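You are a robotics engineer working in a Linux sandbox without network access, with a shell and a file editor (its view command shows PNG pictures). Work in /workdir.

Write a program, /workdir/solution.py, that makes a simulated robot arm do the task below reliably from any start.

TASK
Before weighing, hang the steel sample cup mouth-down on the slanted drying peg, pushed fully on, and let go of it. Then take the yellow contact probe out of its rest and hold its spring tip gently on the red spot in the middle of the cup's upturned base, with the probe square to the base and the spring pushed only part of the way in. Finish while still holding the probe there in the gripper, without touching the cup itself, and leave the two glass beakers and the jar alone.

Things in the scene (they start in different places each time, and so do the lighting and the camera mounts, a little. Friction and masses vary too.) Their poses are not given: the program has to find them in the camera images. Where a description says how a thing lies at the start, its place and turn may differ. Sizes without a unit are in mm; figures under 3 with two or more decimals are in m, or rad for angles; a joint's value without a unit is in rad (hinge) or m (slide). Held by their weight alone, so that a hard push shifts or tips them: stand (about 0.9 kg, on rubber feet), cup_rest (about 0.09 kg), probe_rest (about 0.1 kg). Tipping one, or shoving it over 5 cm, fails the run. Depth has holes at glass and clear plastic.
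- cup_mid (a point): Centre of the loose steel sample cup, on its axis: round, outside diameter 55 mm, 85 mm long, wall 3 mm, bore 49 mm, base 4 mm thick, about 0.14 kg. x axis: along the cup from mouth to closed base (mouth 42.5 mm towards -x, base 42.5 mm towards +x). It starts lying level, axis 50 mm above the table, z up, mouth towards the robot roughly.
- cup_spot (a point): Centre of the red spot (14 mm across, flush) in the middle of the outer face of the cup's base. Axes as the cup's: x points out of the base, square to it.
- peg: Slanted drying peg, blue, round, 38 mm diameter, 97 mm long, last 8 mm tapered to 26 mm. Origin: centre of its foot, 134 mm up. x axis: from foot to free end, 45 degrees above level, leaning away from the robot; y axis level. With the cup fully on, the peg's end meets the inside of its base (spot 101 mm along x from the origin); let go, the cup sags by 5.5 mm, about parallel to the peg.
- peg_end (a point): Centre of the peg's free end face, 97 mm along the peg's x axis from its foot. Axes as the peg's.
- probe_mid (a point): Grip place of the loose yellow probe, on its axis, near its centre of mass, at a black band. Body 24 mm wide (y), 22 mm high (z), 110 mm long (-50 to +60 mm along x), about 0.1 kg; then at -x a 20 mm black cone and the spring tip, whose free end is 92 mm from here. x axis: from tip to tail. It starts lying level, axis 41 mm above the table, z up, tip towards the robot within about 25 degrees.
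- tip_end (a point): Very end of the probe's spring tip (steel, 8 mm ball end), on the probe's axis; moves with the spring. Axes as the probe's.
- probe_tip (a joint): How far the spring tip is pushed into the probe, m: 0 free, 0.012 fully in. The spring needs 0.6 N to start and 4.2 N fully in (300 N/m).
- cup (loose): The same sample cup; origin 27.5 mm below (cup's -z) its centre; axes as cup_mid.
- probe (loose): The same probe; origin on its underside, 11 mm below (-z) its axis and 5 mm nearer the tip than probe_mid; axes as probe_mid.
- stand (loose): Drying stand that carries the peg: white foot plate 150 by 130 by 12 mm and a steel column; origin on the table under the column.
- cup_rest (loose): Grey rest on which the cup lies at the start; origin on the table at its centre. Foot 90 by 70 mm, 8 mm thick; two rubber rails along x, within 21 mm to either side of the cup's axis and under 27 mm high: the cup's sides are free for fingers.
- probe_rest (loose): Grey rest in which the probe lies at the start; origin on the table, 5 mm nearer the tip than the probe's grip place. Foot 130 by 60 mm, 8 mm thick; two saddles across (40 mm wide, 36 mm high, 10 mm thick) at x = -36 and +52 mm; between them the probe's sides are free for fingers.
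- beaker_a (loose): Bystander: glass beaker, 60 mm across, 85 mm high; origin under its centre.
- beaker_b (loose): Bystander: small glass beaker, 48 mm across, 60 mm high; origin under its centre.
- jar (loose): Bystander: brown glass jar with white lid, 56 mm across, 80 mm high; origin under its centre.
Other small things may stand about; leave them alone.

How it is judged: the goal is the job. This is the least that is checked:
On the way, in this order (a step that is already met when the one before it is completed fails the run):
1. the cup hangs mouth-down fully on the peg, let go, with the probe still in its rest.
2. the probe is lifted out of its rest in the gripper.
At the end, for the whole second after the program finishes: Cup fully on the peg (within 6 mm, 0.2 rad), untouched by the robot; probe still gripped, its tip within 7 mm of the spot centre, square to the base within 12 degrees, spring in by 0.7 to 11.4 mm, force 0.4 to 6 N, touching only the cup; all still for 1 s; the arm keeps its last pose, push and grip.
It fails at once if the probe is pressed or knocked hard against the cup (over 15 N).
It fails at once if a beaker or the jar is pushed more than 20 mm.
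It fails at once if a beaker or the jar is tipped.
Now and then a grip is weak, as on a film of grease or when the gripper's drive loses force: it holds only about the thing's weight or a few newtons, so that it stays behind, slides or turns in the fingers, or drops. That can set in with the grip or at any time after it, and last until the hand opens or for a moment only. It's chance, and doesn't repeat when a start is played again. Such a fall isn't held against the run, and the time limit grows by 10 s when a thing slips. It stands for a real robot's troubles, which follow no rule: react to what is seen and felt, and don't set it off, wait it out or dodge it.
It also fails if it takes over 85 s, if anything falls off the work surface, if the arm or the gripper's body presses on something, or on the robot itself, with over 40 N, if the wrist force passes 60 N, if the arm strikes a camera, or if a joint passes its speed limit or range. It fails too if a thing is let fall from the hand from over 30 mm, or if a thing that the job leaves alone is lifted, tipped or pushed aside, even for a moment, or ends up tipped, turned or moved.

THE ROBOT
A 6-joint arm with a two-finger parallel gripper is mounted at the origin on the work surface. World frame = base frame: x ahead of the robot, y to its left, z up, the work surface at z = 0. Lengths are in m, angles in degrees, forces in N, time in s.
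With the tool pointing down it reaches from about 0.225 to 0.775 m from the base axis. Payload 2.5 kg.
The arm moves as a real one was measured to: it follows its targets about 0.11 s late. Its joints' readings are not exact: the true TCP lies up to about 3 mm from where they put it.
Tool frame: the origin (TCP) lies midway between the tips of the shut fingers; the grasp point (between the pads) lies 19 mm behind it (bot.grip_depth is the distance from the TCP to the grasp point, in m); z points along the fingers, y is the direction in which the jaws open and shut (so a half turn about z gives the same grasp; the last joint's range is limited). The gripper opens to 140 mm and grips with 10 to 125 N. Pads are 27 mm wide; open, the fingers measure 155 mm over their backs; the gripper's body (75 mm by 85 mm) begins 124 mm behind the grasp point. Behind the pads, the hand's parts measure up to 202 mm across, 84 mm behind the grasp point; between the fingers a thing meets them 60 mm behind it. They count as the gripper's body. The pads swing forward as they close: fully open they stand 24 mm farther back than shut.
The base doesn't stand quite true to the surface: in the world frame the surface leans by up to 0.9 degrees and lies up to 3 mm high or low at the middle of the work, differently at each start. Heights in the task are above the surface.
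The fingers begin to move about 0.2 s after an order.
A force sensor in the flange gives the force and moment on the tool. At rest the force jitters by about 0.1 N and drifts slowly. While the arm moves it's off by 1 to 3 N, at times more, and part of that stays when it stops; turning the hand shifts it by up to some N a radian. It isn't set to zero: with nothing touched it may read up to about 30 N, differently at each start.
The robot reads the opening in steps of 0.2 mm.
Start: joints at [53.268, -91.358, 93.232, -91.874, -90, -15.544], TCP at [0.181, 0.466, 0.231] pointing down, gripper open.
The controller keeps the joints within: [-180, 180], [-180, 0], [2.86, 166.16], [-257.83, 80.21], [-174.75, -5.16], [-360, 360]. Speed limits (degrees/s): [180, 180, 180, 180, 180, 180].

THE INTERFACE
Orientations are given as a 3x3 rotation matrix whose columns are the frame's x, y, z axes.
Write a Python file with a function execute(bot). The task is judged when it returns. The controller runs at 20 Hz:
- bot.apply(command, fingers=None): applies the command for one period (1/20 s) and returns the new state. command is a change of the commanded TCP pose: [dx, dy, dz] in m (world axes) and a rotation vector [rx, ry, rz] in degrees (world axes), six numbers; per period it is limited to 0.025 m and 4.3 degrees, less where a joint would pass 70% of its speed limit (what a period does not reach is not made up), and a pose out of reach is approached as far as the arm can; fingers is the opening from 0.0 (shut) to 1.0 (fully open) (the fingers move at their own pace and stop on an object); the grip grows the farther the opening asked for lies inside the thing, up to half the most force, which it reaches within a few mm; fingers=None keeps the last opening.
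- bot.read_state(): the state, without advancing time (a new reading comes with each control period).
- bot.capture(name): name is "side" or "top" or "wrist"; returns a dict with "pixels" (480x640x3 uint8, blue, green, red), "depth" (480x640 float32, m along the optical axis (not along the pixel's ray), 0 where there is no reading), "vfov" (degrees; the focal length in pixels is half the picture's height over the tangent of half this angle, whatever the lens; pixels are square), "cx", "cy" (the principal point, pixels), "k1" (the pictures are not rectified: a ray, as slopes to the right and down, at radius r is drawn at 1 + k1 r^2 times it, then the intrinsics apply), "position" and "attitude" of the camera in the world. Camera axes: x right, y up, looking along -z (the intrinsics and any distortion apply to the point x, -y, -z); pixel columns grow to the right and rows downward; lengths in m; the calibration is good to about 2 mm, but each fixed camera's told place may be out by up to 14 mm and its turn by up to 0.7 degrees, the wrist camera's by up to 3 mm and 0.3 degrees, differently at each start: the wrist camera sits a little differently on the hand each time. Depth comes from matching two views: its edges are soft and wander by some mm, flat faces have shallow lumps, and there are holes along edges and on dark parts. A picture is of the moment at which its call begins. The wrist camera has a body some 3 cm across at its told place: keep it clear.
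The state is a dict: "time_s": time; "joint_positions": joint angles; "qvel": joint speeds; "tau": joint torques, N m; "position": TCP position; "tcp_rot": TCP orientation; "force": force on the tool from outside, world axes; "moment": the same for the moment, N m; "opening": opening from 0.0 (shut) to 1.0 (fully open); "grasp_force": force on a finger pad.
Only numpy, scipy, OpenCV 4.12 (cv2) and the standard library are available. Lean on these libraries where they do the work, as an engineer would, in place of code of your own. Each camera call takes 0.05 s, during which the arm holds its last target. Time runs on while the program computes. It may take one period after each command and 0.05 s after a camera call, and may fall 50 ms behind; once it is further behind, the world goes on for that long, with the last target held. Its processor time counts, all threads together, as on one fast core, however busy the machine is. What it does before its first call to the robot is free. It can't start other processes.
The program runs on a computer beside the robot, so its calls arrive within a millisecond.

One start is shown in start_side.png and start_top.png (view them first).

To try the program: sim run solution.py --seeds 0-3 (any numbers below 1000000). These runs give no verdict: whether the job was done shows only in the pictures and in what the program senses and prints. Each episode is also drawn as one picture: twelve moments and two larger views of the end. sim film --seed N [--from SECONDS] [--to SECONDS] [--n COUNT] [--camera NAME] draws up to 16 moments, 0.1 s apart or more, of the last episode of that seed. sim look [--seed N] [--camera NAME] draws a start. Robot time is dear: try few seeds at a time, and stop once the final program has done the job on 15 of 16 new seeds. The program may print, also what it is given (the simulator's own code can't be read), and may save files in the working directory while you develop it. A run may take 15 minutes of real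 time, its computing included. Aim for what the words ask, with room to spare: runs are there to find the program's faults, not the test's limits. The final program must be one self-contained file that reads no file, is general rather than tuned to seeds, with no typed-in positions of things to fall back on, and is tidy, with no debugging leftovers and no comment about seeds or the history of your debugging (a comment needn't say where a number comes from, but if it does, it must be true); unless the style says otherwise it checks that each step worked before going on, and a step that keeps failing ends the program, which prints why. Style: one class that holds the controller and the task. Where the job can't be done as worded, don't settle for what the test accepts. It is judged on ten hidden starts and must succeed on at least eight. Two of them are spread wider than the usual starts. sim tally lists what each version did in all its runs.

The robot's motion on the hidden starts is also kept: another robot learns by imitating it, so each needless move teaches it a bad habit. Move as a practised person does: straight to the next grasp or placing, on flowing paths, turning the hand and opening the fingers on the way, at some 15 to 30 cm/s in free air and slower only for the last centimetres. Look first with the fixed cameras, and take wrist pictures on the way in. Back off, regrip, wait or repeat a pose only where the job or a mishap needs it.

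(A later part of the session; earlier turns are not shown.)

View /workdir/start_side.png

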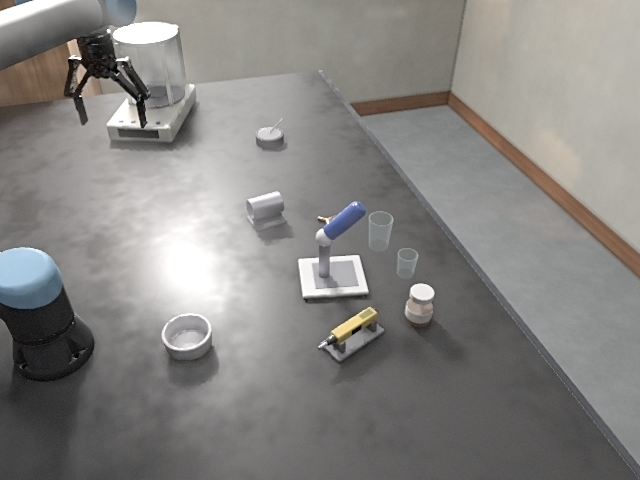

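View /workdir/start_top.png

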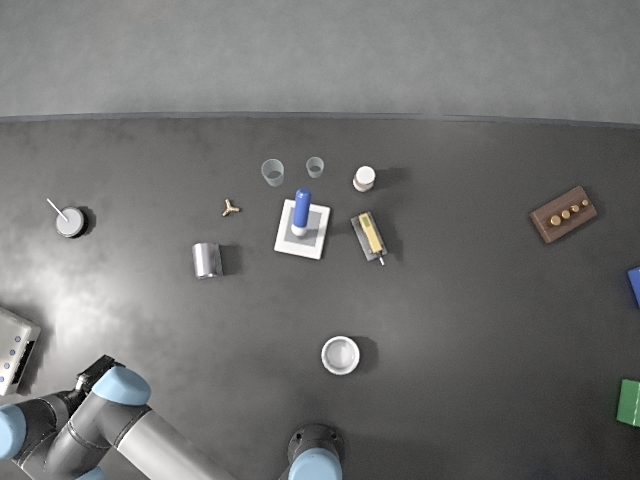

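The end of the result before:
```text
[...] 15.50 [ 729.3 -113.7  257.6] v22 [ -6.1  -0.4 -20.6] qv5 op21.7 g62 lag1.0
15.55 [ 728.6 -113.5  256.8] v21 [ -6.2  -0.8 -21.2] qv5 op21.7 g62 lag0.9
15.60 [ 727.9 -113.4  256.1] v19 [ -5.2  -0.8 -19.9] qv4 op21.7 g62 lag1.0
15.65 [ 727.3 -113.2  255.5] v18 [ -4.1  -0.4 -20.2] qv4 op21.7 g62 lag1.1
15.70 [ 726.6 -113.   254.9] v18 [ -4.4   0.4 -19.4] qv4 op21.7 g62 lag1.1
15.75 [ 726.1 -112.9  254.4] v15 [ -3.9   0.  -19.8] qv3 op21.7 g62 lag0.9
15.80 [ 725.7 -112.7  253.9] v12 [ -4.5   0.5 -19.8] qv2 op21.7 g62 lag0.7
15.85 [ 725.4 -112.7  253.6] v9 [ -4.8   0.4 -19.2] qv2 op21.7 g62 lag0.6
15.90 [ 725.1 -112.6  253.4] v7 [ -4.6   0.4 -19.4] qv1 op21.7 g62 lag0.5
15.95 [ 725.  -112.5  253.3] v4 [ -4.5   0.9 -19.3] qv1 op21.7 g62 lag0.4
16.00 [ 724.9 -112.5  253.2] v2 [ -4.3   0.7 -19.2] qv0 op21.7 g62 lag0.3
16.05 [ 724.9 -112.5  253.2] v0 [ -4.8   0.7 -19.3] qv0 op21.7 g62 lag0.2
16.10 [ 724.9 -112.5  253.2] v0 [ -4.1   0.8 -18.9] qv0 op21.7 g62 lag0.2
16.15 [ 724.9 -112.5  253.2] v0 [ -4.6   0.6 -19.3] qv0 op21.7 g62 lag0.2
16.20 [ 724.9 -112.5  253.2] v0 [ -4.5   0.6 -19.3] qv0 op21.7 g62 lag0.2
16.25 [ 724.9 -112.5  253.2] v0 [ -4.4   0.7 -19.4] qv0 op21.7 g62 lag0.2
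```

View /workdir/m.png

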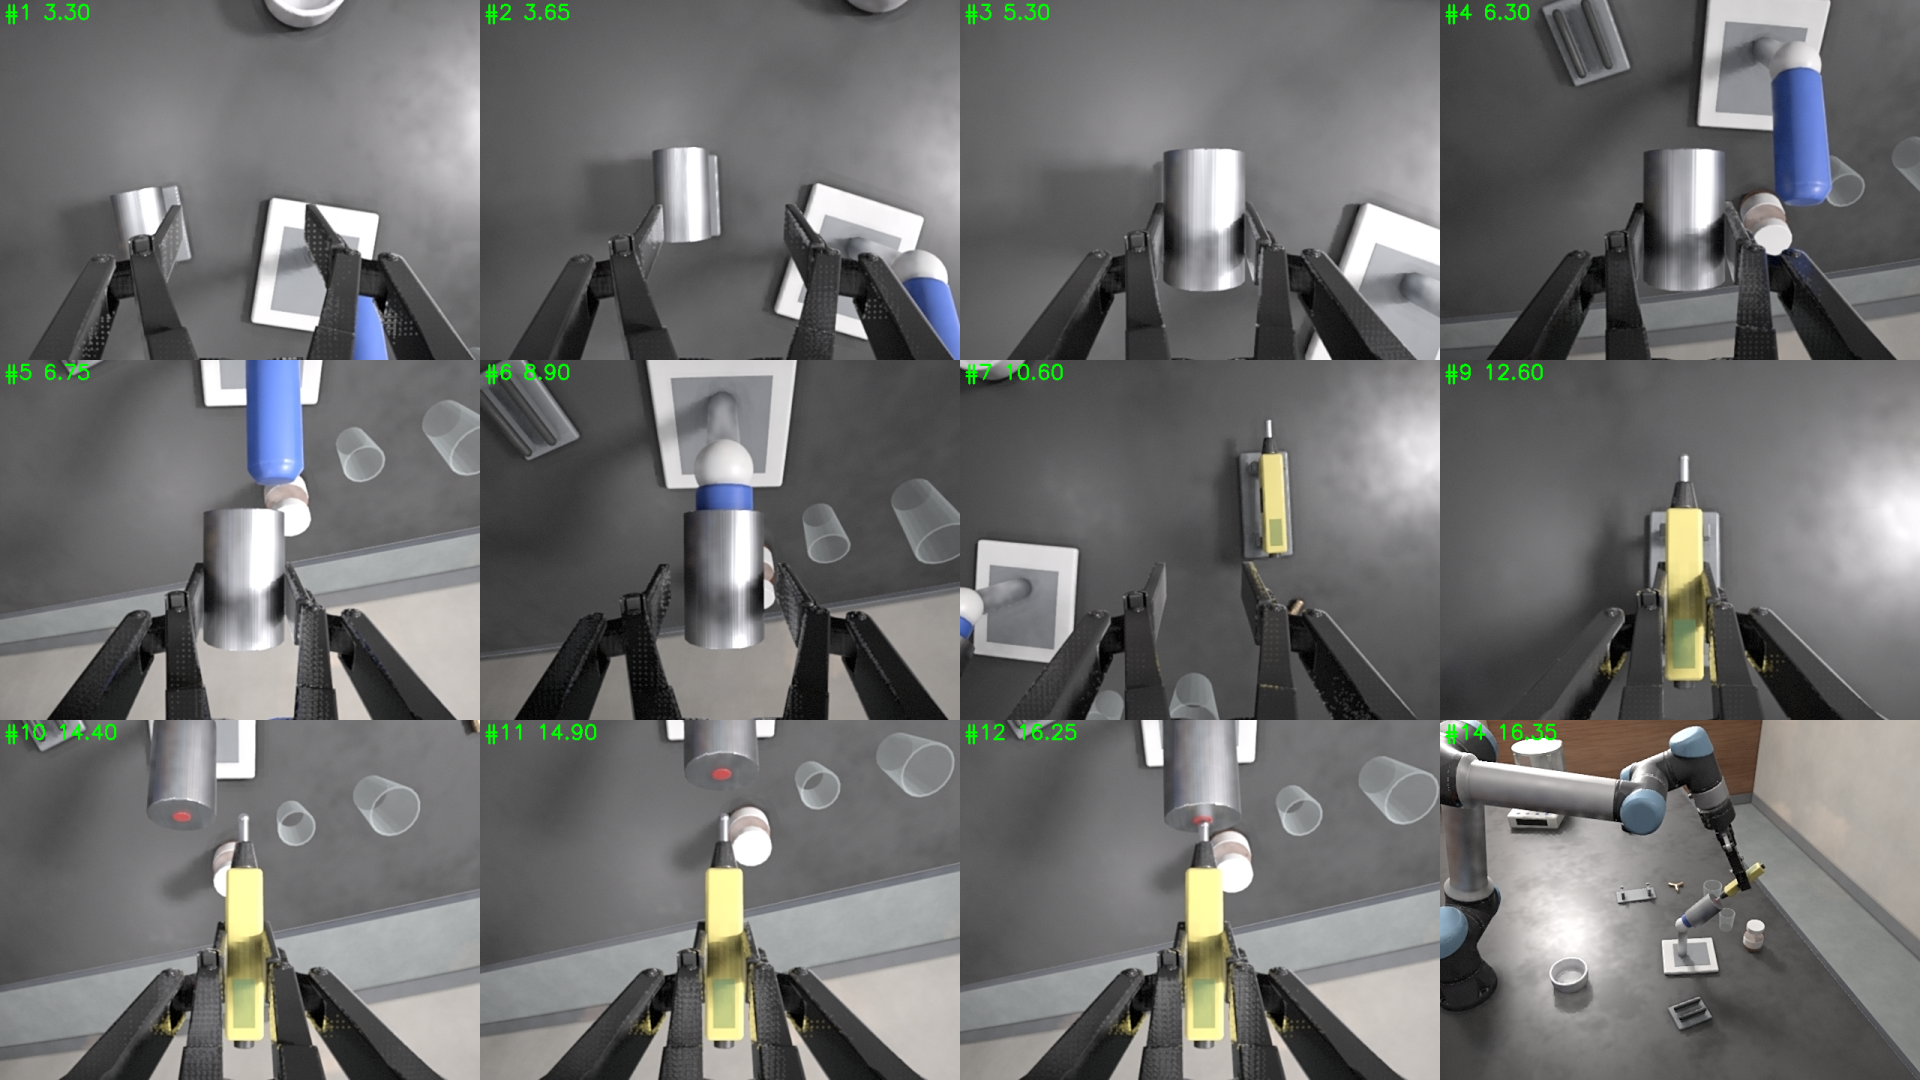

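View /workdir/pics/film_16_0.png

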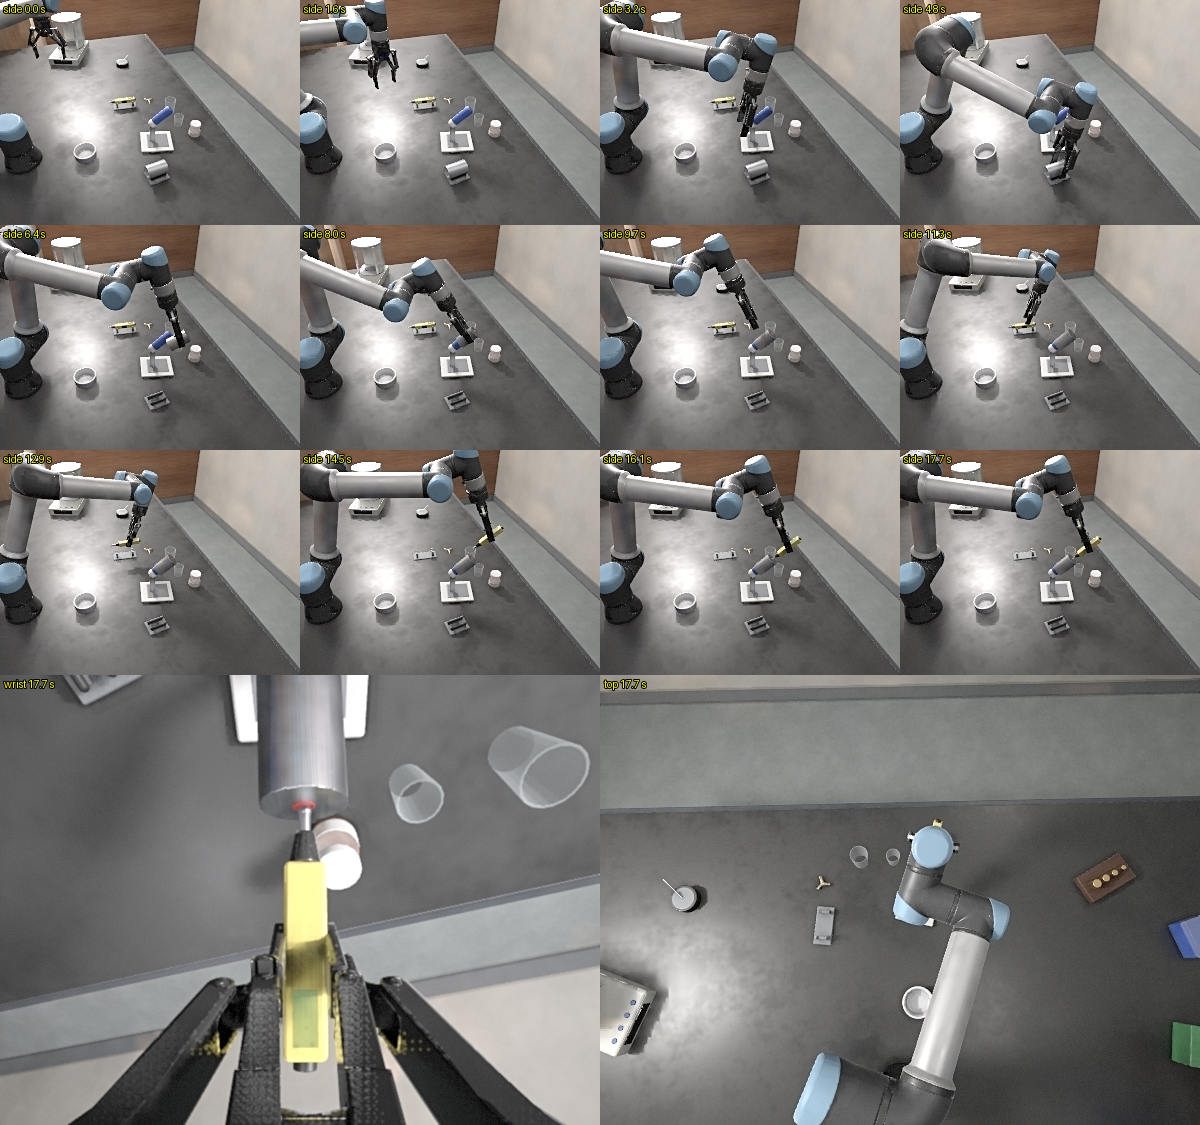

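```bash
cd /workdir; cat > edit.py <<'EOF'
s=open('solution.py').read()
a=s.index('class CupAndProbe:'); b=s.index('    # ------------------------------------------------------------------ the cameras')
new='''class CupAndProbe:
    """The controller and the task."""

    def __init__(self, bot):
        self.bot = bot
        self.state = bot.read_state()
        self.forces = deque([self.state["force"]], maxlen=6)
        self.command = self.tcp()
        self.opening = STROKE           # asked of the fingers
        self.rays = {}
        self.track = None
        self.carried = None
        self.peg = SimpleNamespace(name="peg", pose=None, source=None, spot_in=self.spot_peg,
                                   radius=PEG_RADIUS)
        # balance: its centre of mass along its axis; tilt: how far the fingers lean towards its
        # mouth or tip; bulk: balls (x, radius) that enclose it.
        self.cup = self.loose_thing(
            name="cup", width=2 * CUP_RADIUS, height=2 * CUP_RADIUS, balance=0.006,
            tilt=np.radians(15), bulk=[(-0.028, 0.032), (0.0, 0.032), (0.028, 0.032)],
            spot_in=self.spot_cup, measure=self.measure_cup, turned=self.turned_cup)
        self.probe = self.loose_thing(
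            name="probe", width=2 * PROBE_BOX[1, 1], height=2 * PROBE_BOX[1, 2], balance=0.0,
            tilt=np.radians(22), bulk=[(-0.087, 0.006), (-0.065, 0.012), (-0.04, 0.017),
                                       (-0.01, 0.017), (0.025, 0.017), (0.055, 0.017)],
            spot_in=self.spot_probe, measure=self.measure_probe, turned=self.turned_probe)

    @staticmethod
    def loose_thing(**description):
        """A thing to be carried.

        pose: where it lies; source: the camera that told so; around: points of what stands near it
        after a fall; taken_at: the TCP when it was gripped; in_hand: its pose in the tool frame.
        """
        return SimpleNamespace(pose=None, source=None, around=None, taken_at=None, in_hand=None,
                               **description)

    # ------------------------------------------------------------------ the task

    def run(self):
        self.survey()
        self.persist(self.cup, self.hang_cup, "hang the cup on the peg")
        self.persist(self.probe, self.press_probe, "hold the probe on the spot")
        self.say("done")

    def say(self, text):
        print(f"{self.state['time_s']:5.1f} s  {text}")

    def survey(self):
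        """Find the peg, the cup and the probe roughly, with the fixed cameras."""
        missing = [self.peg, self.cup, self.probe]
        for camera in ("top", "side"):
            view = self.level(self.look(camera))
            for thing in missing:
                thing.pose, thing.source = thing.spot_in(view), camera
            missing = [thing for thing in missing if thing.pose is None]
            if not missing:
                return
        raise RuntimeError(f"the fixed cameras do not show the {missing[0].name}")

    def persist(self, thing, step, purpose):
        """Pick a thing up and do a step with it, finding and picking it again after a mishap."""
        for attempt in range(ATTEMPTS):
            if attempt and self.carried is None:
                self.find_again(thing)
            if (self.carried is thing or self.pick(thing)) and step():
                return
        raise RuntimeError(f"could not {purpose} in {ATTEMPTS} attempts")

    def pick(self, thing):
        """Swing over to a thing, refining its pose on the way in, and grip it."""
        grip, opening = self.choose_grip(thing)
        goal = thing.pose @ grip
        self.plan(goal, thing.pose, way_in=-goal[:3, 2], straight=0.07 if thing.around is None else 0.12,
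                  gate=0.05, slow=[(0.04, 0.14), (0.012, 0.06)])
        if opening < self.opening < STROKE:
            self.advance(self.remaining() - 0.08)   # clear of what was last let go
        self.opening = opening
        seen = False
        for remaining in self.stops((0.15, 0.08)):
            self.advance(remaining)
            pose = thing.measure(self.look("wrist"), thing.pose, LYING)
            if pose is not None:
                seen = True
                self.refine(thing, pose)
                self.aim(anchor=pose)
        if not seen:
            self.halt()
            self.say(f"the {thing.name} is not where it was expected")
            return False
        if self.advance(0.0, force_limit=12.0) == "force":
            self.say(f"the fingers met something on the way to the {thing.name}")
            self.slide(-0.08 * goal[:3, 2], 0.1)
            return False
        return self.close_on(thing)

    def refine(self, thing, pose):
        """Adopt a wrist measurement, and mend alike what else the same fixed camera placed."""
        for other in (self.peg, self.cup, self.probe):
            if other is not thing and other.source == thing.source != "wrist":
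                other.pose = frame(pose[:3, 3] - thing.pose[:3, 3]) @ other.pose
        thing.pose, thing.source = pose, "wrist"

    def hang_cup(self):
        """Carry the cup to the peg, slide it on until its base is felt, and let go."""
        cup, overrun, stroke = self.cup, 0.005, 2 * CUP_HALF - CUP_BASE
        entry = overrun + stroke
        goal = self.peg.pose @ shift(CUP_SEATED - overrun, 0, -0.001) @ inv(cup.in_hand)
        self.plan(goal, self.peg.pose, way_in=self.peg.pose[:3, 0], straight=entry + 0.02,
                  gate=entry + 0.01,
                  slow=[(entry + 0.01, 0.1), (overrun + 0.012, 0.04), (overrun + 0.006, 0.015)])
        if self.remaining() > entry:
            outcome = self.carry(cup, self.measure_peg, looks=(entry + 0.12, entry + 0.035))
            if outcome == "mishap":
                return False
            if outcome == "seen":
                self.peg.pose, self.peg.source = self.track.anchor, "wrist"
            elif self.peg.source != "wrist":
                self.halt()
                self.put_down(cup)
                raise RuntimeError("the wrist camera does not show the peg")
        axis = self.peg.pose[:3, 0]
        outcome = self.advance(overrun + 0.007, force_limit=8.0)
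        if outcome == "there":
            outcome = self.advance(0.0, force_limit=3.0, along=axis)
        pose = self.tcp() @ cup.in_hand
        short = to_local(self.peg.pose, pose[:3, 3])[0] - CUP_SEATED
        if outcome == "force" and short > 0.01:
            self.say(f"the cup caught {short * 1000:.0f} mm before its seat")
            self.slide((stroke - short + 0.04) * axis, 0.1)
            return False
        if outcome == "lost":
            self.halt()
        self.release(cup)
        return self.cup_hangs(short)

    def cup_hangs(self, short):
        """Whether the cup, just let go, is fully on. If it is part-way on, it is gripped again."""
        view, peg = self.look("wrist"), self.peg.pose
        for along in (0.0, short, short + 0.025):
            pose = self.measure_cup(view, peg @ shift(CUP_SEATED + along, 0, -CUP_SAG), HANGING)
            if pose is not None:
                break
        else:
            self.say("the cup is not on the peg")
            return False
        short = to_local(peg, pose[:3, 3])[0] - CUP_SEATED
        self.say(f"the cup hangs {short * 1000:.1f} mm from its seat")
        self.cup.pose = pose
        if short > 0.004:
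            self.close_on(self.cup)
            return False
        self.peg.radius = CUP_RADIUS + CUP_SAG
        return True

    def press_probe(self):
        """Carry the probe to the spot and push its spring about half-way in."""
        probe = self.probe
        spot = frame(self.cup.pose[:3, 3], self.peg.pose[:3, :3]) @ shift(CUP_HALF)
        axis = spot[:3, 0]
        goal = spot @ shift(PROBE_TIP - SPRING_DEPTH) @ inv(probe.in_hand)
        self.plan(goal, spot, way_in=axis, straight=0.03, gate=SPRING_DEPTH + 0.005,
                  slow=[(0.025, 0.06), (SPRING_DEPTH + 0.004, 0.02)])
        outcome = self.carry(probe, self.measure_spot, looks=(0.09, 0.025))
        if outcome == "mishap":
            return False
        self.advance(SPRING_DEPTH + 0.004, force_limit=6.0)
        free = self.mean_force()
        self.advance(0.0, force_limit=6.0)
        verdict = self.check_press(free, outcome == "seen")
        if verdict == "good":
            return True
        self.say(f"the probe is {verdict}")
        if verdict == "lost":
            self.release(probe)
            return False
        self.slide(0.04 * axis, 0.08)
        if verdict == "slipping":
            self.put_down(probe)
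        return False

    def check_press(self, free, spot_seen):
        """See that the probe rests on the spot with its spring part-way in, and trim the depth."""
        probe, spot, slips = self.probe, self.track.anchor, 0
        for _ in range(5):
            self.hold(8)
            view, before = self.look("wrist"), probe.in_hand
            if not self.grips(probe):
                return "lost"
            if not self.see_in_hand(probe, view) or not self.secure(probe):
                return "slipping"
            if self.slipped(before, probe.in_hand, 0.001):
                slips += 1
                if slips > 1:
                    return "slipping"
                continue
            measured = self.measure_spot(view, spot)
            spot = spot if measured is None else measured
            pose = inv(spot) @ view.tcp @ probe.in_hand
            tip = to_world(pose, np.array([-PROBE_TIP, 0, 0]))
            depth, aside, skew = -tip[0], norm(tip[1:]), np.degrees(np.arccos(min(pose[0, 0], 1)))
            force = (self.mean_force() - free) @ spot[:3, 0]
            self.say(f"tip {aside * 1000:.1f} mm from the spot's centre, {skew:.1f} degrees off square, "
                     f"spring in {depth * 1000:.1f} mm, force {force:.1f} N")
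            if aside > 0.004 or skew > 7 or not (spot_seen or measured is not None or force > 0.8):
                return "off the spot"
            if abs(depth - SPRING_DEPTH) < 0.0025:
                return "good"
            self.slide((depth - SPRING_DEPTH) * spot[:3, 0], 0.015, force_limit=5.0)
        return "not settling"

    # ------------------------------------------------------------------ carrying and mishaps

    def carry(self, thing, measure_target, looks):
        """Follow the track to the last look, steering by the thing in the hand and its target.

        Returns "seen" or "unseen", as to the target, or "mishap".
        """
        seen = False
        looks = self.stops(looks)
        lifting = gap(self.command, thing.taken_at)[0] < 0.005
        for remaining in [self.remaining() - 0.035] * lifting + looks:
            arrived = self.advance(remaining) == "there"
            view, before = self.look("wrist"), thing.in_hand
            sound = arrived and self.see_in_hand(thing, view) and self.secure(thing)
            slipped = self.slipped(before, thing.in_hand, 0.004)
            if remaining not in looks:
                # Just off its place, a doubtful grip is best made anew.
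                sound = sound and not slipped and self.state["grasp_force"] > FIRM_GRIP
            elif sound and slipped and remaining == looks[-1]:
                self.halt()
                view, before = self.look("wrist"), thing.in_hand
                sound = (self.see_in_hand(thing, view) and self.secure(thing)
                         and not self.slipped(before, thing.in_hand, 0.002))
            if not sound:
                self.say(f"the grip on the {thing.name} has failed")
                self.halt()
                self.put_down(thing)
                return "mishap"
            if slipped:
                self.say(f"the {thing.name} has shifted in the fingers")
            target = measure_target(view, self.track.anchor) if remaining in looks else None
            self.aim(anchor=target, held=thing.in_hand)
            seen = seen or target is not None
        return "seen" if seen else "unseen"

    def see_in_hand(self, thing, view):
        """Measure how the thing sits in the fingers. False if it can't be made out there."""
        for slide, degrees in ((0, 0), (0.018, 0), (0.005, 25), (0.005, -25), (0.005, 50), (0.005, -50)):
            if not self.grips(thing):
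                break
            guess = shift(z=slide) @ thing.in_hand @ frame(rotation=heading(0, np.radians(degrees)))
            pose = thing.measure(view, view.tcp @ guess, HELD)
            if pose is not None:
                thing.in_hand = inv(view.tcp) @ pose
                return True
        return False

    @staticmethod
    def slipped(before, after, distance):
        """Whether a thing has moved along the pads by a distance, or turned by as much at 60 mm."""
        return norm((after - before)[[0, 2], 3]) > distance or gap(before, after)[1] * 0.06 > distance

    def secure(self, thing):
        """Whether the thing still sits near enough to how it was gripped to go on with it."""
        return not self.slipped(inv(thing.taken_at) @ thing.pose, thing.in_hand, 0.012)

    def put_down(self, thing):
        """Set the thing back where it was taken from, unless it is already gone, and let go."""
        self.see_in_hand(thing, self.look("wrist"))
        if self.grips(thing):
            # The hand keeps to the plane it gripped in, and makes up for what it can of the slip.
            turn = turn_between(thing.in_hand, inv(thing.taken_at) @ thing.pose)[1]
            turn = Rotation.from_rotvec([0, np.clip(turn, -0.35, 0.35), 0]).as_matrix()
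            goal = thing.taken_at @ frame(rotation=turn)
            offset = to_local(thing.taken_at, thing.pose[:3, 3]) - turn @ thing.in_hand[:3, 3]
            goal[:3, 3] += thing.taken_at[:3, :3] @ (offset * (1, 0, 1)) - 0.001 * UP
            goal[2, 3] = max(goal[2, 3], thing.taken_at[2, 3] - 0.002)
            if gap(self.command, goal)[0] > 0.006:
                self.plan(goal, thing.pose, way_in=UP, straight=0.05, slow=[(0.05, 0.08), (0.01, 0.03)])
                if self.advance(0.05) != "lost":
                    self.advance(0.0, force_limit=5.0)
                self.halt()
        self.release(thing)

    def find_again(self, thing):
        """Find a thing that is not in the hand: where it was taken from, or wherever it fell."""
        view = self.look("wrist")
        pose = thing.measure(view, thing.pose, LYING)
        if pose is not None and gap(pose, thing.pose)[0] < 0.012 and gap(pose, thing.pose)[1] < 0.2:
            thing.pose = pose
            return
        rough = self.search(thing)
        for side in (1, -1):
            if rough is None:
                bearing = heading(side * np.radians(55))
                self.hover(frame(bearing @ (0.35, 0, 0.3), bearing @ HAND_DOWN))
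                rough = self.search(thing)
        if rough is None:
            raise RuntimeError(f"the {thing.name} is not to be seen lying on the table")
        # From above and a little off one end, the wrist camera shows which end is which.
        hand = frame(rough[:3, 3] + 0.17 * UP, heading(yaw_of(rough)) @ HAND_DOWN) @ shift(0.06)
        hand[2, 3] = max(hand[2, 3], 0.27 * (self.clearance(hand[None]).min() < MARGIN))
        self.hover(hand)
        view = self.level(self.look("wrist"))
        closer = thing.spot_in(view)
        if closer is not None and gap(closer, rough)[0] < 0.1:
            rough = closer if closer[:3, 0] @ rough[:3, 0] > 0 else closer @ HALF_TURN
        pose = thing.measure(view, rough, LYING)
        pose = rough if pose is None else pose
        pose = thing.turned(view, pose)
        moved = gap(pose, thing.pose)[0]
        if moved > 0.04 or pose[2, 3] < thing.pose[2, 3] - 0.015 or thing.around is not None:
            thing.around = self.surroundings(view, thing, pose)
        thing.pose, thing.source = pose, "wrist"
        self.say(f"found the {thing.name} again, {moved * 1000:.0f} mm from its last place")

    def search(self, thing):
        """Rough pose of a thing once it lies still, from whichever camera shows it, or None."""
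        last, misses = None, 0
        while misses < 3:
            poses = (thing.spot_in(self.level(self.look(camera))) for camera in ("top", "side", "wrist"))
            pose = next((pose for pose in poses if pose is not None), None)
            if pose is not None and last is not None and gap(pose, last)[0] < 0.006:
                return pose
            last, misses = pose, misses + (1.0 if pose is None else 0.2)
            self.hold(6)
        return last

    def hover(self, goal):
        if not REACH_RANGE[0] < norm(goal[:2, 3]) < REACH_RANGE[1]:
            goal[:2, 3] *= np.clip(norm(goal[:2, 3]), *REACH_RANGE) / norm(goal[:2, 3])
        self.plan(goal, np.eye(4), way_in=UP, straight=0.0, slow=[])
        self.advance(self.remaining() - 0.08)
        self.opening = max(self.opening, 0.1)   # out of the picture
        self.advance(0.0)
        self.hold(2)

    # ------------------------------------------------------------------ the hand

    def choose_grip(self, thing):
        """Pose of the TCP in the thing's frame, and the opening to come in with.

        The hand leans no more than the arm's reach allows. Over a fallen thing it also keeps off
        the table and off what stands around.
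        """
        fallen = thing.around is not None
        tilts = list(np.linspace(thing.tilt, 0.0, 8)) + [thing.tilt + 0.2] * fallen
        places = (0.0, -0.012, 0.012, -0.022, 0.022) if fallen else (0.0,)
        rooms = (FINGER_ROOM, FINGER_ROOM / 2) if fallen else (FINGER_ROOM,)
        best = None
        for tilt, place, room in product(tilts, places, rooms):
            grip = frame((thing.balance + place, 0, 0), heading(0.0, -tilt) @ HAND_DOWN)
            grip = grip @ shift(z=self.bot.grip_depth)
            if fallen:
                lowest = grip[2, 3] - PAD_HALF * np.sin(tilt)
                grip[2, 3] += max(0.0, 0.004 - thing.height / 2 - lowest)
            way = np.array([thing.pose @ grip @ shift(z=-back) for back in (0, 0.03, 0.06, 0.09, 0.12)])
            spare = EASY_REACH - self.reach(way).max()
            if fallen:
                centres, radii = self.hand_balls(way, thing.width + room)
                spare = min(spare + 0.02, (thing.around.query(centres)[0] - radii).min())
            if best is None or spare > best[0]:
                best = spare, grip, thing.width + room
            if spare >= 0:
                break
        if fallen and (best[0] < -0.01 or norm(thing.pose[:2, 3]) < REACH_RANGE[0]):
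            raise RuntimeError(f"the {thing.name} lies where the hand can't get at it safely")
        return best[1:]

    def hand_balls(self, poses, opening):
        """Centres, for each TCP pose, and radii of balls that enclose the hand and what it carries."""
        half = opening / 2
        balls = [(0, 0, -0.165, 0.055), (0.082, 0, -0.224, 0.025)]
        for side in (-1, 1):
            balls += [(0, side * (half + 0.005), z, 0.014) for z in (-0.012, -0.035, -0.06)]
            balls += [(0, side * (0.038 + 0.55 * half), z, 0.025) for z in (-0.09, -0.115)]
        if self.carried:
            balls += [(*to_world(self.carried.in_hand, np.array([x, 0, 0])), radius)
                      for x, radius in self.carried.bulk]
        balls = np.array(balls)
        return poses[:, None, :3, 3] + balls[:, :3] @ poses[:, :3, :3].transpose(0, 2, 1), balls[:, 3]

    def grips(self, thing):
        return abs(self.state["opening"] * STROKE - thing.width) < 0.007

    def close_on(self, thing):
        self.opening = thing.width - SQUEEZE
        for _ in range(16):
            self.hold(1)
            if self.state["grasp_force"] > 2 * FIRM_GRIP and self.grips(thing):
                break
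        self.hold(1)
        if self.grips(thing) and self.state["grasp_force"] > FIRM_GRIP:
            self.carried, thing.taken_at = thing, self.tcp()
            thing.in_hand = inv(thing.taken_at) @ thing.pose
            return True
        self.say(f"no firm grip on the {thing.name}")
        self.release(thing)
        return False

    def release(self, thing):
        self.carried = None
        self.opening = thing.width + FINGER_ROOM
        for _ in range(30):
            self.hold(1)
            if self.state["opening"] * STROKE > thing.width + 0.6 * FINGER_ROOM:
                return
        raise RuntimeError("the fingers do not open")

    # ------------------------------------------------------------------ the arm

    def tcp(self):
        return frame(self.state["position"], self.state["tcp_rot"])

    def mean_force(self):
        return np.mean(self.forces, axis=0)

    def send(self, pose):
        """Command one period towards a pose, within the controller's step limits."""
        distance, angle = gap(self.command, pose)
        pose = blend(self.command, pose, 1 / max(1.0, distance / 0.02, angle / np.radians(4.0)))
        change = np.r_[pose[:3, 3] - self.command[:3, 3], np.degrees(turn_between(self.command, pose))]
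        self.state = self.bot.apply(change, self.opening / STROKE)
        self.command = pose
        self.forces.append(self.state["force"])

    def hold(self, periods):
        for _ in range(periods):
            self.send(self.command)
        # At rest, any part of the commands that the controller cut short shows, and is written off.
        if periods and np.abs(self.state["qvel"]).max() < 0.3 and gap(self.command, self.tcp())[0] > 0.003:
            self.command = self.tcp()

    @staticmethod
    def reach(poses):
        """Distance from the shoulder to the arm's first wrist joint at each TCP pose."""
        wrist = poses[:, :3, 3] - WRIST_TO_TCP * poses[:, :3, 2]
        radius = norm(wrist[:, :2], axis=1)
        lean = np.arctan2((poses[:, :2, 2] * wrist[:, :2]).sum(axis=1) / radius, -poses[:, 2, 2])
        out = np.sqrt(np.maximum(radius ** 2 - SHOULDER_OFFSET ** 2, 0)) - WRIST_OFFSET * np.cos(lean)
        return np.hypot(out, wrist[:, 2] - SHOULDER_HEIGHT - WRIST_OFFSET * np.sin(lean))

    def clearance(self, poses):
        """Room between the stand and the hand, with what it carries, at each TCP pose."""
        centres, radii = self.hand_balls(poses, min(self.opening, self.cup.width + FINGER_ROOM))
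        foot, room = self.peg.pose[:3, 3], []
        for span, radius in ((PEG_LENGTH * self.peg.pose[:3, 0], self.peg.radius),
                             (-PEG_HEIGHT * UP, PEG_RADIUS)):
            share = np.clip((centres - foot) @ span / (span @ span), 0, 1)
            room.append(norm(centres - foot - share[..., None] * span, axis=2) - radius)
        return (np.minimum(*room) - radii).min(axis=1)

    def spare_room(self, poses):
        """By how much a path keeps its margins: from the stand, over the clutter, within reach.

        The margins taper towards the two ends, where the hand has to come close.
        """
        ends = poses[[0, -1], :3, 3]
        apart = poses[:, None, :3, 3] - ends
        room, reach, height = self.clearance(poses), self.reach(poses), poses[:, 2, 3]
        margin = (room[[0, -1]] + 0.25 * norm(apart, axis=2)).min(axis=1)
        floor = (ends[:, 2] + norm(apart[..., :2], axis=2)).min(axis=1)
        return 0.002 + min((room - np.minimum(margin, MARGIN)).min(),
                           (height - np.minimum(floor, TRAVEL_HEIGHT)).min(),
                           max(EASY_REACH + 0.015, *reach[[0, -1]]) - reach.max())

    def turning(self, goal):
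        """Orientations by share of the way to a goal, turning so that the last joint keeps its range."""
        start = self.command
        spin = (yaw_of(goal) - yaw_of(start) + np.pi) % (2 * np.pi) - np.pi
        swing = np.arctan2(goal[1, 3], goal[0, 3]) - np.arctan2(start[1, 3], start[0, 3])
        last_joint = self.state["joint_positions"][5] + np.degrees(swing - spin)
        if abs(last_joint) > 325:
            spin += 2 * np.pi * np.sign(last_joint)
        lean = turn_between(start, frame(rotation=heading(-spin)) @ goal)

        def orientations(shares):
            turn = (Rotation.from_rotvec(np.outer(shares, spin * UP))
                    * Rotation.from_rotvec(np.outer(shares, lean)))
            return turn.as_matrix() @ start[:3, :3]

        return orientations, np.hypot(spin, norm(lean))

    def way_out(self, towards):
        """Direction in which the hand leaves its place, and how far it goes straight."""
        here, back = self.command[:3, 3], -self.command[:3, 2]
        if self.carried and here[2] < 0.1:
            return (UP, 0.02) if self.carried.around is None else (back, 0.11 - here[2])
        if self.carried:
            return UP, 0.0
        if here[2] < 0.1:
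            return back, max(0.02, 0.11 - here[2])
        if self.clearance(self.command[None])[0] < MARGIN:
            return back, 0.045
        return (towards - here) / max(norm(towards - here), 1e-6), 0.0

    def plan(self, goal, anchor, way_in, straight, slow, gate=0.0):
        """Lay one flowing path: clear of the last place, in an arc past the stand, straight in.

        The path is tied to `anchor`, and follows when `aim` is given a better pose for that; such
        a change is completed `gate` before the goal. `slow` lists (distance left, speed from there).
        """
        here, end = self.command[:3, 3], goal[:3, 3]
        turning = self.turning(goal)
        ahead = (here - end) @ way_in
        if ahead < straight + 0.03 and norm(here - end - ahead * way_in) < 0.02 and turning[1] < 0.4:
            points = np.array([here, end + 0.5 * ahead * way_in, end])
            self.lay(points, np.array([0.0, 1.0, 1.0]), turning, anchor, slow, gate)
            return
        entry = end + straight * way_in
        way_out, clear = self.way_out(entry)
        leave = here + clear * way_out
        span = norm(entry - leave)
        swoop = min(span / 2.5, 0.05 if self.carried else 0.16) * (straight > 0)
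        u = np.linspace(0, 1, 61)[:, None]
        bezier = np.hstack([(1 - u) ** 3, 3 * u * (1 - u) ** 2, 3 * u ** 2 * (1 - u), u ** 3])
        shares = ease(u[:, 0] / 0.92)
        poses = np.tile(np.eye(4), (len(u), 1, 1))
        poses[:, :3, :3] = turning[0](shares)
        best = None
        for rise, flare in sorted(product((0, 0.04, 0.09, 0.15, 0.24), (0, -0.06, 0.04, 0.09, 0.15)),
                                  key=lambda pair: np.abs(pair).sum()):
            poses[:, :3, 3] = bezier @ [leave, leave + min(0.08, span / 3) * way_out + rise * UP,
                                        entry + max(swoop + flare, swoop / 2) * way_in, entry]
            spare = self.spare_room(poses[::2])
            if best is None or spare > best[0] + 0.002 or spare >= 0:
                best = spare, poses[:, :3, 3].copy()
            if spare >= 0:
                break
        self.lay(np.vstack([here, best[1], end]), np.r_[0, shares, 1], turning, anchor, slow, gate)

    def lay(self, points, shares, turning, anchor, slow, gate=0.0):
        """Make a smooth track, with speed limits, from TCP points and their shares of the turn."""
        orientations, angle = turning
        knots = np.c_[points, shares * angle * TURN_RADIUS]
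        marks = np.r_[0, np.cumsum(norm(np.diff(knots, axis=0), axis=1) + 1e-9)]
        along = np.linspace(0, marks[-1], int(marks[-1] / 0.002) + 3)
        nodes = np.column_stack([np.interp(along, marks, column) for column in (*points.T, shares)])
        nodes = np.pad(nodes, ((12, 12), (0, 0)), "reflect", reflect_type="odd")
        nodes = gaussian_filter1d(nodes, 3, axis=0)[12:-12]
        left = np.r_[np.cumsum(norm(np.diff(nodes[::-1, :3], axis=0), axis=1))[::-1], 0]
        bend = norm(np.gradient(np.gradient(nodes[:, :3], along, axis=0), along, axis=0), axis=1)
        limit = np.minimum(CRUISE, np.sqrt(1.5 * ACCELERATION / (bend + 1e-6)))
        for distance, speed in slow:
            limit[left <= distance] = np.minimum(limit[left <= distance], speed)
        limit[-1] = 0.0
        braking = limit ** 2 + 2 * ACCELERATION * along
        limit = np.sqrt(np.abs(np.minimum.accumulate(braking[::-1])[::-1] - 2 * ACCELERATION * along))
        held = self.carried.in_hand if self.carried else np.eye(4)
        self.track = SimpleNamespace(
            along=along, nodes=nodes, left=left, limit=limit, orientations=orientations, gate=gate,
            at=0.0, speed=0.0, planned=(anchor, held), old=(anchor, held), anchor=anchor, held=held,
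            progress=1.0, duration=1.0)

    def remaining(self):
        return np.interp(self.track.at, self.track.along, self.track.left)

    def stops(self, distances):
        """Those of these distances from the goal that still lie ahead, and at least the last."""
        return [distance for distance in distances if distance < self.remaining()] or [distances[-1]]

    def steering(self):
        """The anchor and the in-hand pose as they stand, on their way to the latest measurement."""
        track = self.track
        share = ease(track.progress)
        return blend(track.old[0], track.anchor, share), blend(track.old[1], track.held, share)

    def aim(self, anchor=None, held=None):
        """Ease the rest of the track over to a new pose of its anchor or of the thing in the hand."""
        track = self.track
        track.old = self.steering()
        track.anchor = track.anchor if anchor is None else anchor
        track.held = track.held if held is None else held
        distance, angle = np.add(gap(track.old[0], track.anchor), gap(track.old[1], track.held))
        track.progress, track.duration = 0.0, max(0.15, distance / 0.06, angle / 0.35)

    def step(self, top_speed=CRUISE):
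        """Move one period along the track."""
        track = self.track
        fastest = np.abs(self.state["qvel"]).max()
        if fastest > JOINT_SPEED:
            top_speed = min(top_speed, track.speed * JOINT_SPEED / fastest)
        if track.progress < 1 and track.duration > 0.15:
            time_left = (1 - track.progress) * track.duration
            top_speed = min(top_speed, max(self.remaining() - track.gate, 0.0) / time_left)
        limit = np.interp(track.at + track.speed * PERIOD / 2, track.along, track.limit)
        track.speed = min(max(min(track.speed + ACCELERATION * PERIOD, limit), 0.012),
                          max(top_speed, track.speed - 2 * ACCELERATION * PERIOD))
        track.at = min(track.at + track.speed * PERIOD, track.along[-1])
        track.progress = min(1.0, track.progress + PERIOD / track.duration)
        node = np.array([np.interp(track.at, track.along, column) for column in track.nodes.T])
        pose = frame(node[:3], track.orientations(node[3:])[0])
        anchor, held = self.steering()
        self.send(anchor @ inv(track.planned[0]) @ pose @ track.planned[1] @ inv(held))

    def advance(self, remaining, force_limit=None, along=None):
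        """Follow the track until so much of it remains: "there", or "force" or "lost" if cut short.

        Without a `force_limit` no contact is expected, and a collision ends the program.
        """
        track, free = self.track, self.mean_force()
        while (self.remaining() > remaining if remaining > 0
               else track.at < track.along[-1] or track.progress < 1):
            self.step()
            force = self.state["force"] - free
            if force_limit is None:
                free = free + 0.2 * force   # the sensor's zero wanders as the hand turns
            if (norm(force) if along is None else force @ along) > (force_limit or 18.0):
                track.speed = 0.0
                self.send(self.tcp())
                if force_limit is None:
                    raise RuntimeError("the hand ran into something")
                return "force"
            if self.carried and not self.grips(self.carried):
                return "lost"
        return "there"

    def halt(self):
        while self.track.speed > 0:
            self.step(top_speed=0.0)
        self.hold(3)

    def slide(self, offset, speed, force_limit=25.0):
        """A short straight move."""
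        here = self.command[:3, 3]
        self.lay(np.array([here, here + offset]), np.zeros(2), self.turning(self.command), np.eye(4),
                 [(np.inf, speed)])
        self.advance(0.0, force_limit)

'''
s=s[:a]+new+s[b:]
def rep(x,y):
    global s
    assert s.count(x)>=1,x
    s=s.replace(x,y)
rep('from itertools import product','from collections import deque\nfrom itertools import product')
rep('from scipy.spatial.transform','from scipy.spatial import cKDTree\nfrom scipy.spatial.transform')
rep('''UP = np.array([0.0, 0.0, 1.0])
''','''UP = np.array([0.0, 0.0, 1.0])
HAND_DOWN = np.diag([-1.0, 1.0, -1.0])          # tool axes over a thing, the camera towards its -x
HALF_TURN = np.diag([-1.0, -1.0, 1.0, 1.0])
''')
rep('''STROKE = 0.140
''','''STROKE, PAD_HALF = 0.140, 0.0135
''')
rep('''EASY_REACH = 0.78 ''','''REACH_RANGE = (0.24, 0.72)  # from the base axis, hand down, at looking height
EASY_REACH = 0.78 ''')
rep('''MARGIN = 0.015              # room kept from the stand
''','''JOINT_SPEED = 100.0         # degrees/s, above which the path is slowed
MARGIN = 0.04               # room kept from the stand
TRAVEL_HEIGHT = 0.13        # of the TCP, over the beakers and the jar
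''')
rep('''ATTEMPTS = 4
''','''ATTEMPTS = 5

# How far off a guessed pose may be, along and about the thing's own axes.
LYING = np.array([0.02, 0.02, 0.02, 0.005, 0.05, 0.15])
HANGING = np.array([0.01, 0.005, 0.005, 0.005, 0.03, 0.03])
HELD = np.array([0.015, 0.003, 0.015, 0.005, 0.3, 0.005])
STANDING = np.array([0.02, 0.02, 0.02, 1e-4, 0.005, 0.15])
''')
a=s.index('    @staticmethod\n    def doubt');b=s.index('    @staticmethod\n    def within');s=s[:a]+s[b:]
rep('self.doubt(situation)','doubt');rep('guess, situation)','guess, doubt)')
rep('if situation == "lying"','if doubt is LYING');rep('region & ~(view.blue & (situation != "held"))','region & ~view.blue')
rep('np.array([0.02, 0.02, 0.02, 1e-4, 0.005, 0.15]), points,\n                                off_cyl','STANDING, points, off_cyl')
rep('''view.solid[:], view.height = False, z
            return
''','''view.solid[:], view.height = False, z
            return view
''')
rep('''plane[1] * y + plane[2])
''','''plane[1] * y + plane[2])
        return view
''')
a=s.index('    def measure_spot');b=s.index('def execute')
s=s[:a]+'''    def measure_spot(self, view, guess):
        """Pose of the red spot from a wrist view, or None: its ray cut with the cup's base."""
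        near = self.within(view, guess, (-0.012, -0.02, -0.02), (0.012, 0.02, 0.02))
        blob = next(blobs(view.red & near, 25), None)
        if blob is None or blob[:3].any():
            return None
        normal, eye = guess[:3, 0], view.pose[:3, 3]
        ray = view.pose[:3, :3] @ view.rays[blob].mean(axis=0)
        if -ray @ normal < 0.2 * norm(ray):
            return None     # too nearly edge-on
        base = np.median((view.cloud[grown(blob, 6) & near] - eye) @ normal)
        return frame(eye + ray * base / (ray @ normal), guess[:3, :3])

    def patch(self, view, pose, low, high):
        """Mask of the pixels that look at a box in the frame of a pose."""
        outline = self.project(view, to_world(pose, corners(low, high))).astype(np.int32)
        return cv2.fillConvexPoly(np.zeros(view.depth.shape, np.uint8), cv2.convexHull(outline), 1) > 0

    def turned_cup(self, view, pose):
        """The cup's pose, turned end for end if the end that faces the camera has the red spot."""
        pose = pose if to_local(pose, view.pose[:3, 3])[0] < 0 else pose @ HALF_TURN
        end = self.patch(view, pose, (-CUP_HALF - 0.006, -0.012, -0.012), (-CUP_HALF + 0.006, 0.012, 0.012))
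        return pose @ HALF_TURN if (view.red & end).sum() > 8 else pose

    def turned_probe(self, view, pose):
        """The probe's pose, turned end for end if the cone and tip stick out at the other end."""
        def cone(pose):
            patch = self.patch(view, pose, (-0.08, -0.003, 0.0), (-0.063, 0.003, 0.004)) & ~view.hand
            raised = (view.depth[patch] == 0) | (to_local(pose, view.cloud[patch])[:, 2] > -0.005)
            return (raised.sum() + 5) / (len(raised) + 10)

        middle = shift(PROBE_BOX[:, 0].mean())
        return max(pose, pose @ middle @ HALF_TURN @ inv(middle), key=cone)

    def surroundings(self, view, thing, pose):
        """Search tree of the points that stand around a fallen thing in a levelled wrist view."""
        floor = pose[2, 3] - thing.height / 2
        points = [view.cloud[::3, ::3][(view.solid & (view.cloud[..., 2] > floor + 0.008))[::3, ::3]]]
        # Glass shows only as holes in the depth.
        ends = [x + sign * radius for (x, radius), sign in ((thing.bulk[0], -1), (thing.bulk[-1], 1))]
        size = (thing.width / 2 + 0.005, thing.height / 2 + 0.008)
        low, high = np.r_[ends[0], np.negative(size)], np.r_[ends[1], size]
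        glass = shrunk(view.depth == 0, 6) & ~view.hand & ~self.patch(view, pose, low, high)
        rays = view.rays[::3, ::3][glass[::3, ::3]] @ view.pose[:3, :3].T
        for height in (0.03, 0.06):
            points.append(view.pose[:3, 3] + rays * (floor + height - view.pose[2, 3]) / rays[:, 2:])
        points = np.vstack(points)
        local = to_local(pose, points)
        return cKDTree(points[((local < low) | (local > high)).any(axis=1)])


'''+s[b:]
open('solution.py','w').write(s)
EOF
python3 edit.py; sed -i 's/{a}",_P/",_P/' wrap.txt; cat solution.py wrap.txt > dev.py; sim run dev.py --seeds 1-4
```

```text
seed 1: ran (7.1 s)
  peaks (forces smoothed over 0.04 s; joint_speed as a share of its limit): {'wrist_N': 7.78, 'joint_speed': 0.44}
  printed:
       3.70 #1 measure_cup  None 
       4.00 #2 measure_cup  [ 598.3 -251.7   49.    20.9   -0.6] [  9.7 -28.   12.6  -1.4  -0.6]
    Traceback (most recent call last):
      File "/workdir/dev.py", line 1078, in execute
        try: c.run()
             ~~~~~^^
      File "/workdir/dev.py", line 198, in run
        self.persist(self.cup, self.hang_cup, "hang the cup on the peg")
        ~~~~~~~~~~~~^^^^^^^^^^^^^^^^^^^^^^^^^^^^^^^^^^^^^^^^^^^^^^^^^^^^
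      File "/workdir/dev.py", line 222, in persist
        if (self.carried is thing or self.pick(thing)) and step():
                                                           ~~~~^^
      File "/workdir/dev.py", line 269, in hang_cup
        outcome = self.carry(cup, self.measure_peg, looks=(entry + 0.12, entry + 0.035))
      File "/workdir/dev.py", line 378, in carry
        for remaining in [self.remaining() - 0.035] * lifting + looks:
                         ~~~~~~~~~~~~~~~~~~~~~~~~~~~^~~~~~~~~
    TypeError: can't multiply sequence by non-int of type 'numpy.bool'
    
    log 3459
seed 2: ran (6.3 s)
  peaks (forces smoothed over 0.04 s; joint_speed as a share of its limit): {'wrist_N': 7.25, 'joint_speed': 0.4}
  printed:
       3.35 #1 measure_cup  [ 585.5 -200.8   46.6  -19.     0.5] [-7.8 -5.5 -7.1 -0.2  0.5]
       3.65 #2 measure_cup  [ 586.5 -201.    46.7  -18.1   -0.1] [ 1.   0.2  0.1  0.8 -0.6]
    Traceback (most recent call last):
      File "/workdir/dev.py", line 1078, in execute
        try: c.run()
             ~~~~~^^
      File "/workdir/dev.py", line 198, in run
        self.persist(self.cup, self.hang_cup, "hang the cup on the peg")
        ~~~~~~~~~~~~^^^^^^^^^^^^^^^^^^^^^^^^^^^^^^^^^^^^^^^^^^^^^^^^^^^^
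      File "/workdir/dev.py", line 222, in persist
        if (self.carried is thing or self.pick(thing)) and step():
                                                           ~~~~^^
      File "/workdir/dev.py", line 269, in hang_cup
        outcome = self.carry(cup, self.measure_peg, looks=(entry + 0.12, entry + 0.035))
      File "/workdir/dev.py", line 378, in carry
        for remaining in [self.remaining() - 0.035] * lifting + looks:
                         ~~~~~~~~~~~~~~~~~~~~~~~~~~~^~~~~~~~~
    TypeError: can't multiply sequence by non-int of type 'numpy.bool'
    
    log 3449
seed 3: ran (6.15 s)
  peaks (forces smoothed over 0.04 s; joint_speed as a share of its limit): {'wrist_N': 8.88, 'joint_speed': 0.43}
  printed:
       3.20 #1 measure_cup  [ 475.2 -243.7   46.9  -25.1    0.9] [-5.6  4.9 -2.7  4.6  0.9]
       3.55 #2 measure_cup  [ 474.9 -243.    46.7  -24.4    0.5] [-0.5  0.5 -0.2  0.7 -0.3]
    Traceback (most recent call last):
      File "/workdir/dev.py", line 1078, in execute
        try: c.run()
             ~~~~~^^
      File "/workdir/dev.py", line 198, in run
        self.persist(self.cup, self.hang_cup, "hang the cup on the peg")
        ~~~~~~~~~~~~^^^^^^^^^^^^^^^^^^^^^^^^^^^^^^^^^^^^^^^^^^^^^^^^^^^^
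      File "/workdir/dev.py", line 222, in persist
        if (self.carried is thing or self.pick(thing)) and step():
                                                           ~~~~^^
      File "/workdir/dev.py", line 269, in hang_cup
        outcome = self.carry(cup, self.measure_peg, looks=(entry + 0.12, entry + 0.035))
      File "/workdir/dev.py", line 378, in carry
        for remaining in [self.remaining() - 0.035] * lifting + looks:
                         ~~~~~~~~~~~~~~~~~~~~~~~~~~~^~~~~~~~~
    TypeError: can't multiply sequence by non-int of type 'numpy.bool'
    
    log 3423
seed 4: ran (6.65 s)
  peaks (forces smoothed over 0.04 s; joint_speed as a share of its limit): {'wrist_N': 7.65, 'joint_speed': 0.42}
  printed:
       3.60 #1 measure_cup  None 
       3.90 #2 measure_cup  [ 555.3 -311.2   51.5  -11.1   -0.5] [12.6 -6.   7.1  0.8 -0.5]
    Traceback (most recent call last):
      File "/workdir/dev.py", line 1078, in execute
        try: c.run()
             ~~~~~^^
      File "/workdir/dev.py", line 198, in run
        self.persist(self.cup, self.hang_cup, "hang the cup on the peg")
        ~~~~~~~~~~~~^^^^^^^^^^^^^^^^^^^^^^^^^^^^^^^^^^^^^^^^^^^^^^^^^^^^
      File "/workdir/dev.py", line 222, in persist
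        if (self.carried is thing or self.pick(thing)) and step():
                                                           ~~~~^^
      File "/workdir/dev.py", line 269, in hang_cup
        outcome = self.carry(cup, self.measure_peg, looks=(entry + 0.12, entry + 0.035))
      File "/workdir/dev.py", line 378, in carry
        for remaining in [self.remaining() - 0.035] * lifting + looks:
                         ~~~~~~~~~~~~~~~~~~~~~~~~~~~^~~~~~~~~
    TypeError: can't multiply sequence by non-int of type 'numpy.bool'
    
    log 3454
seed 1 drawn, picture: /workdir/pics/film_20_1.png
seed 2 drawn, picture: /workdir/pics/film_20_2.png
seed 3 drawn, picture: /workdir/pics/film_20_3.png
seed 4 drawn, picture: /workdir/pics/film_20_4.png
4 run
```

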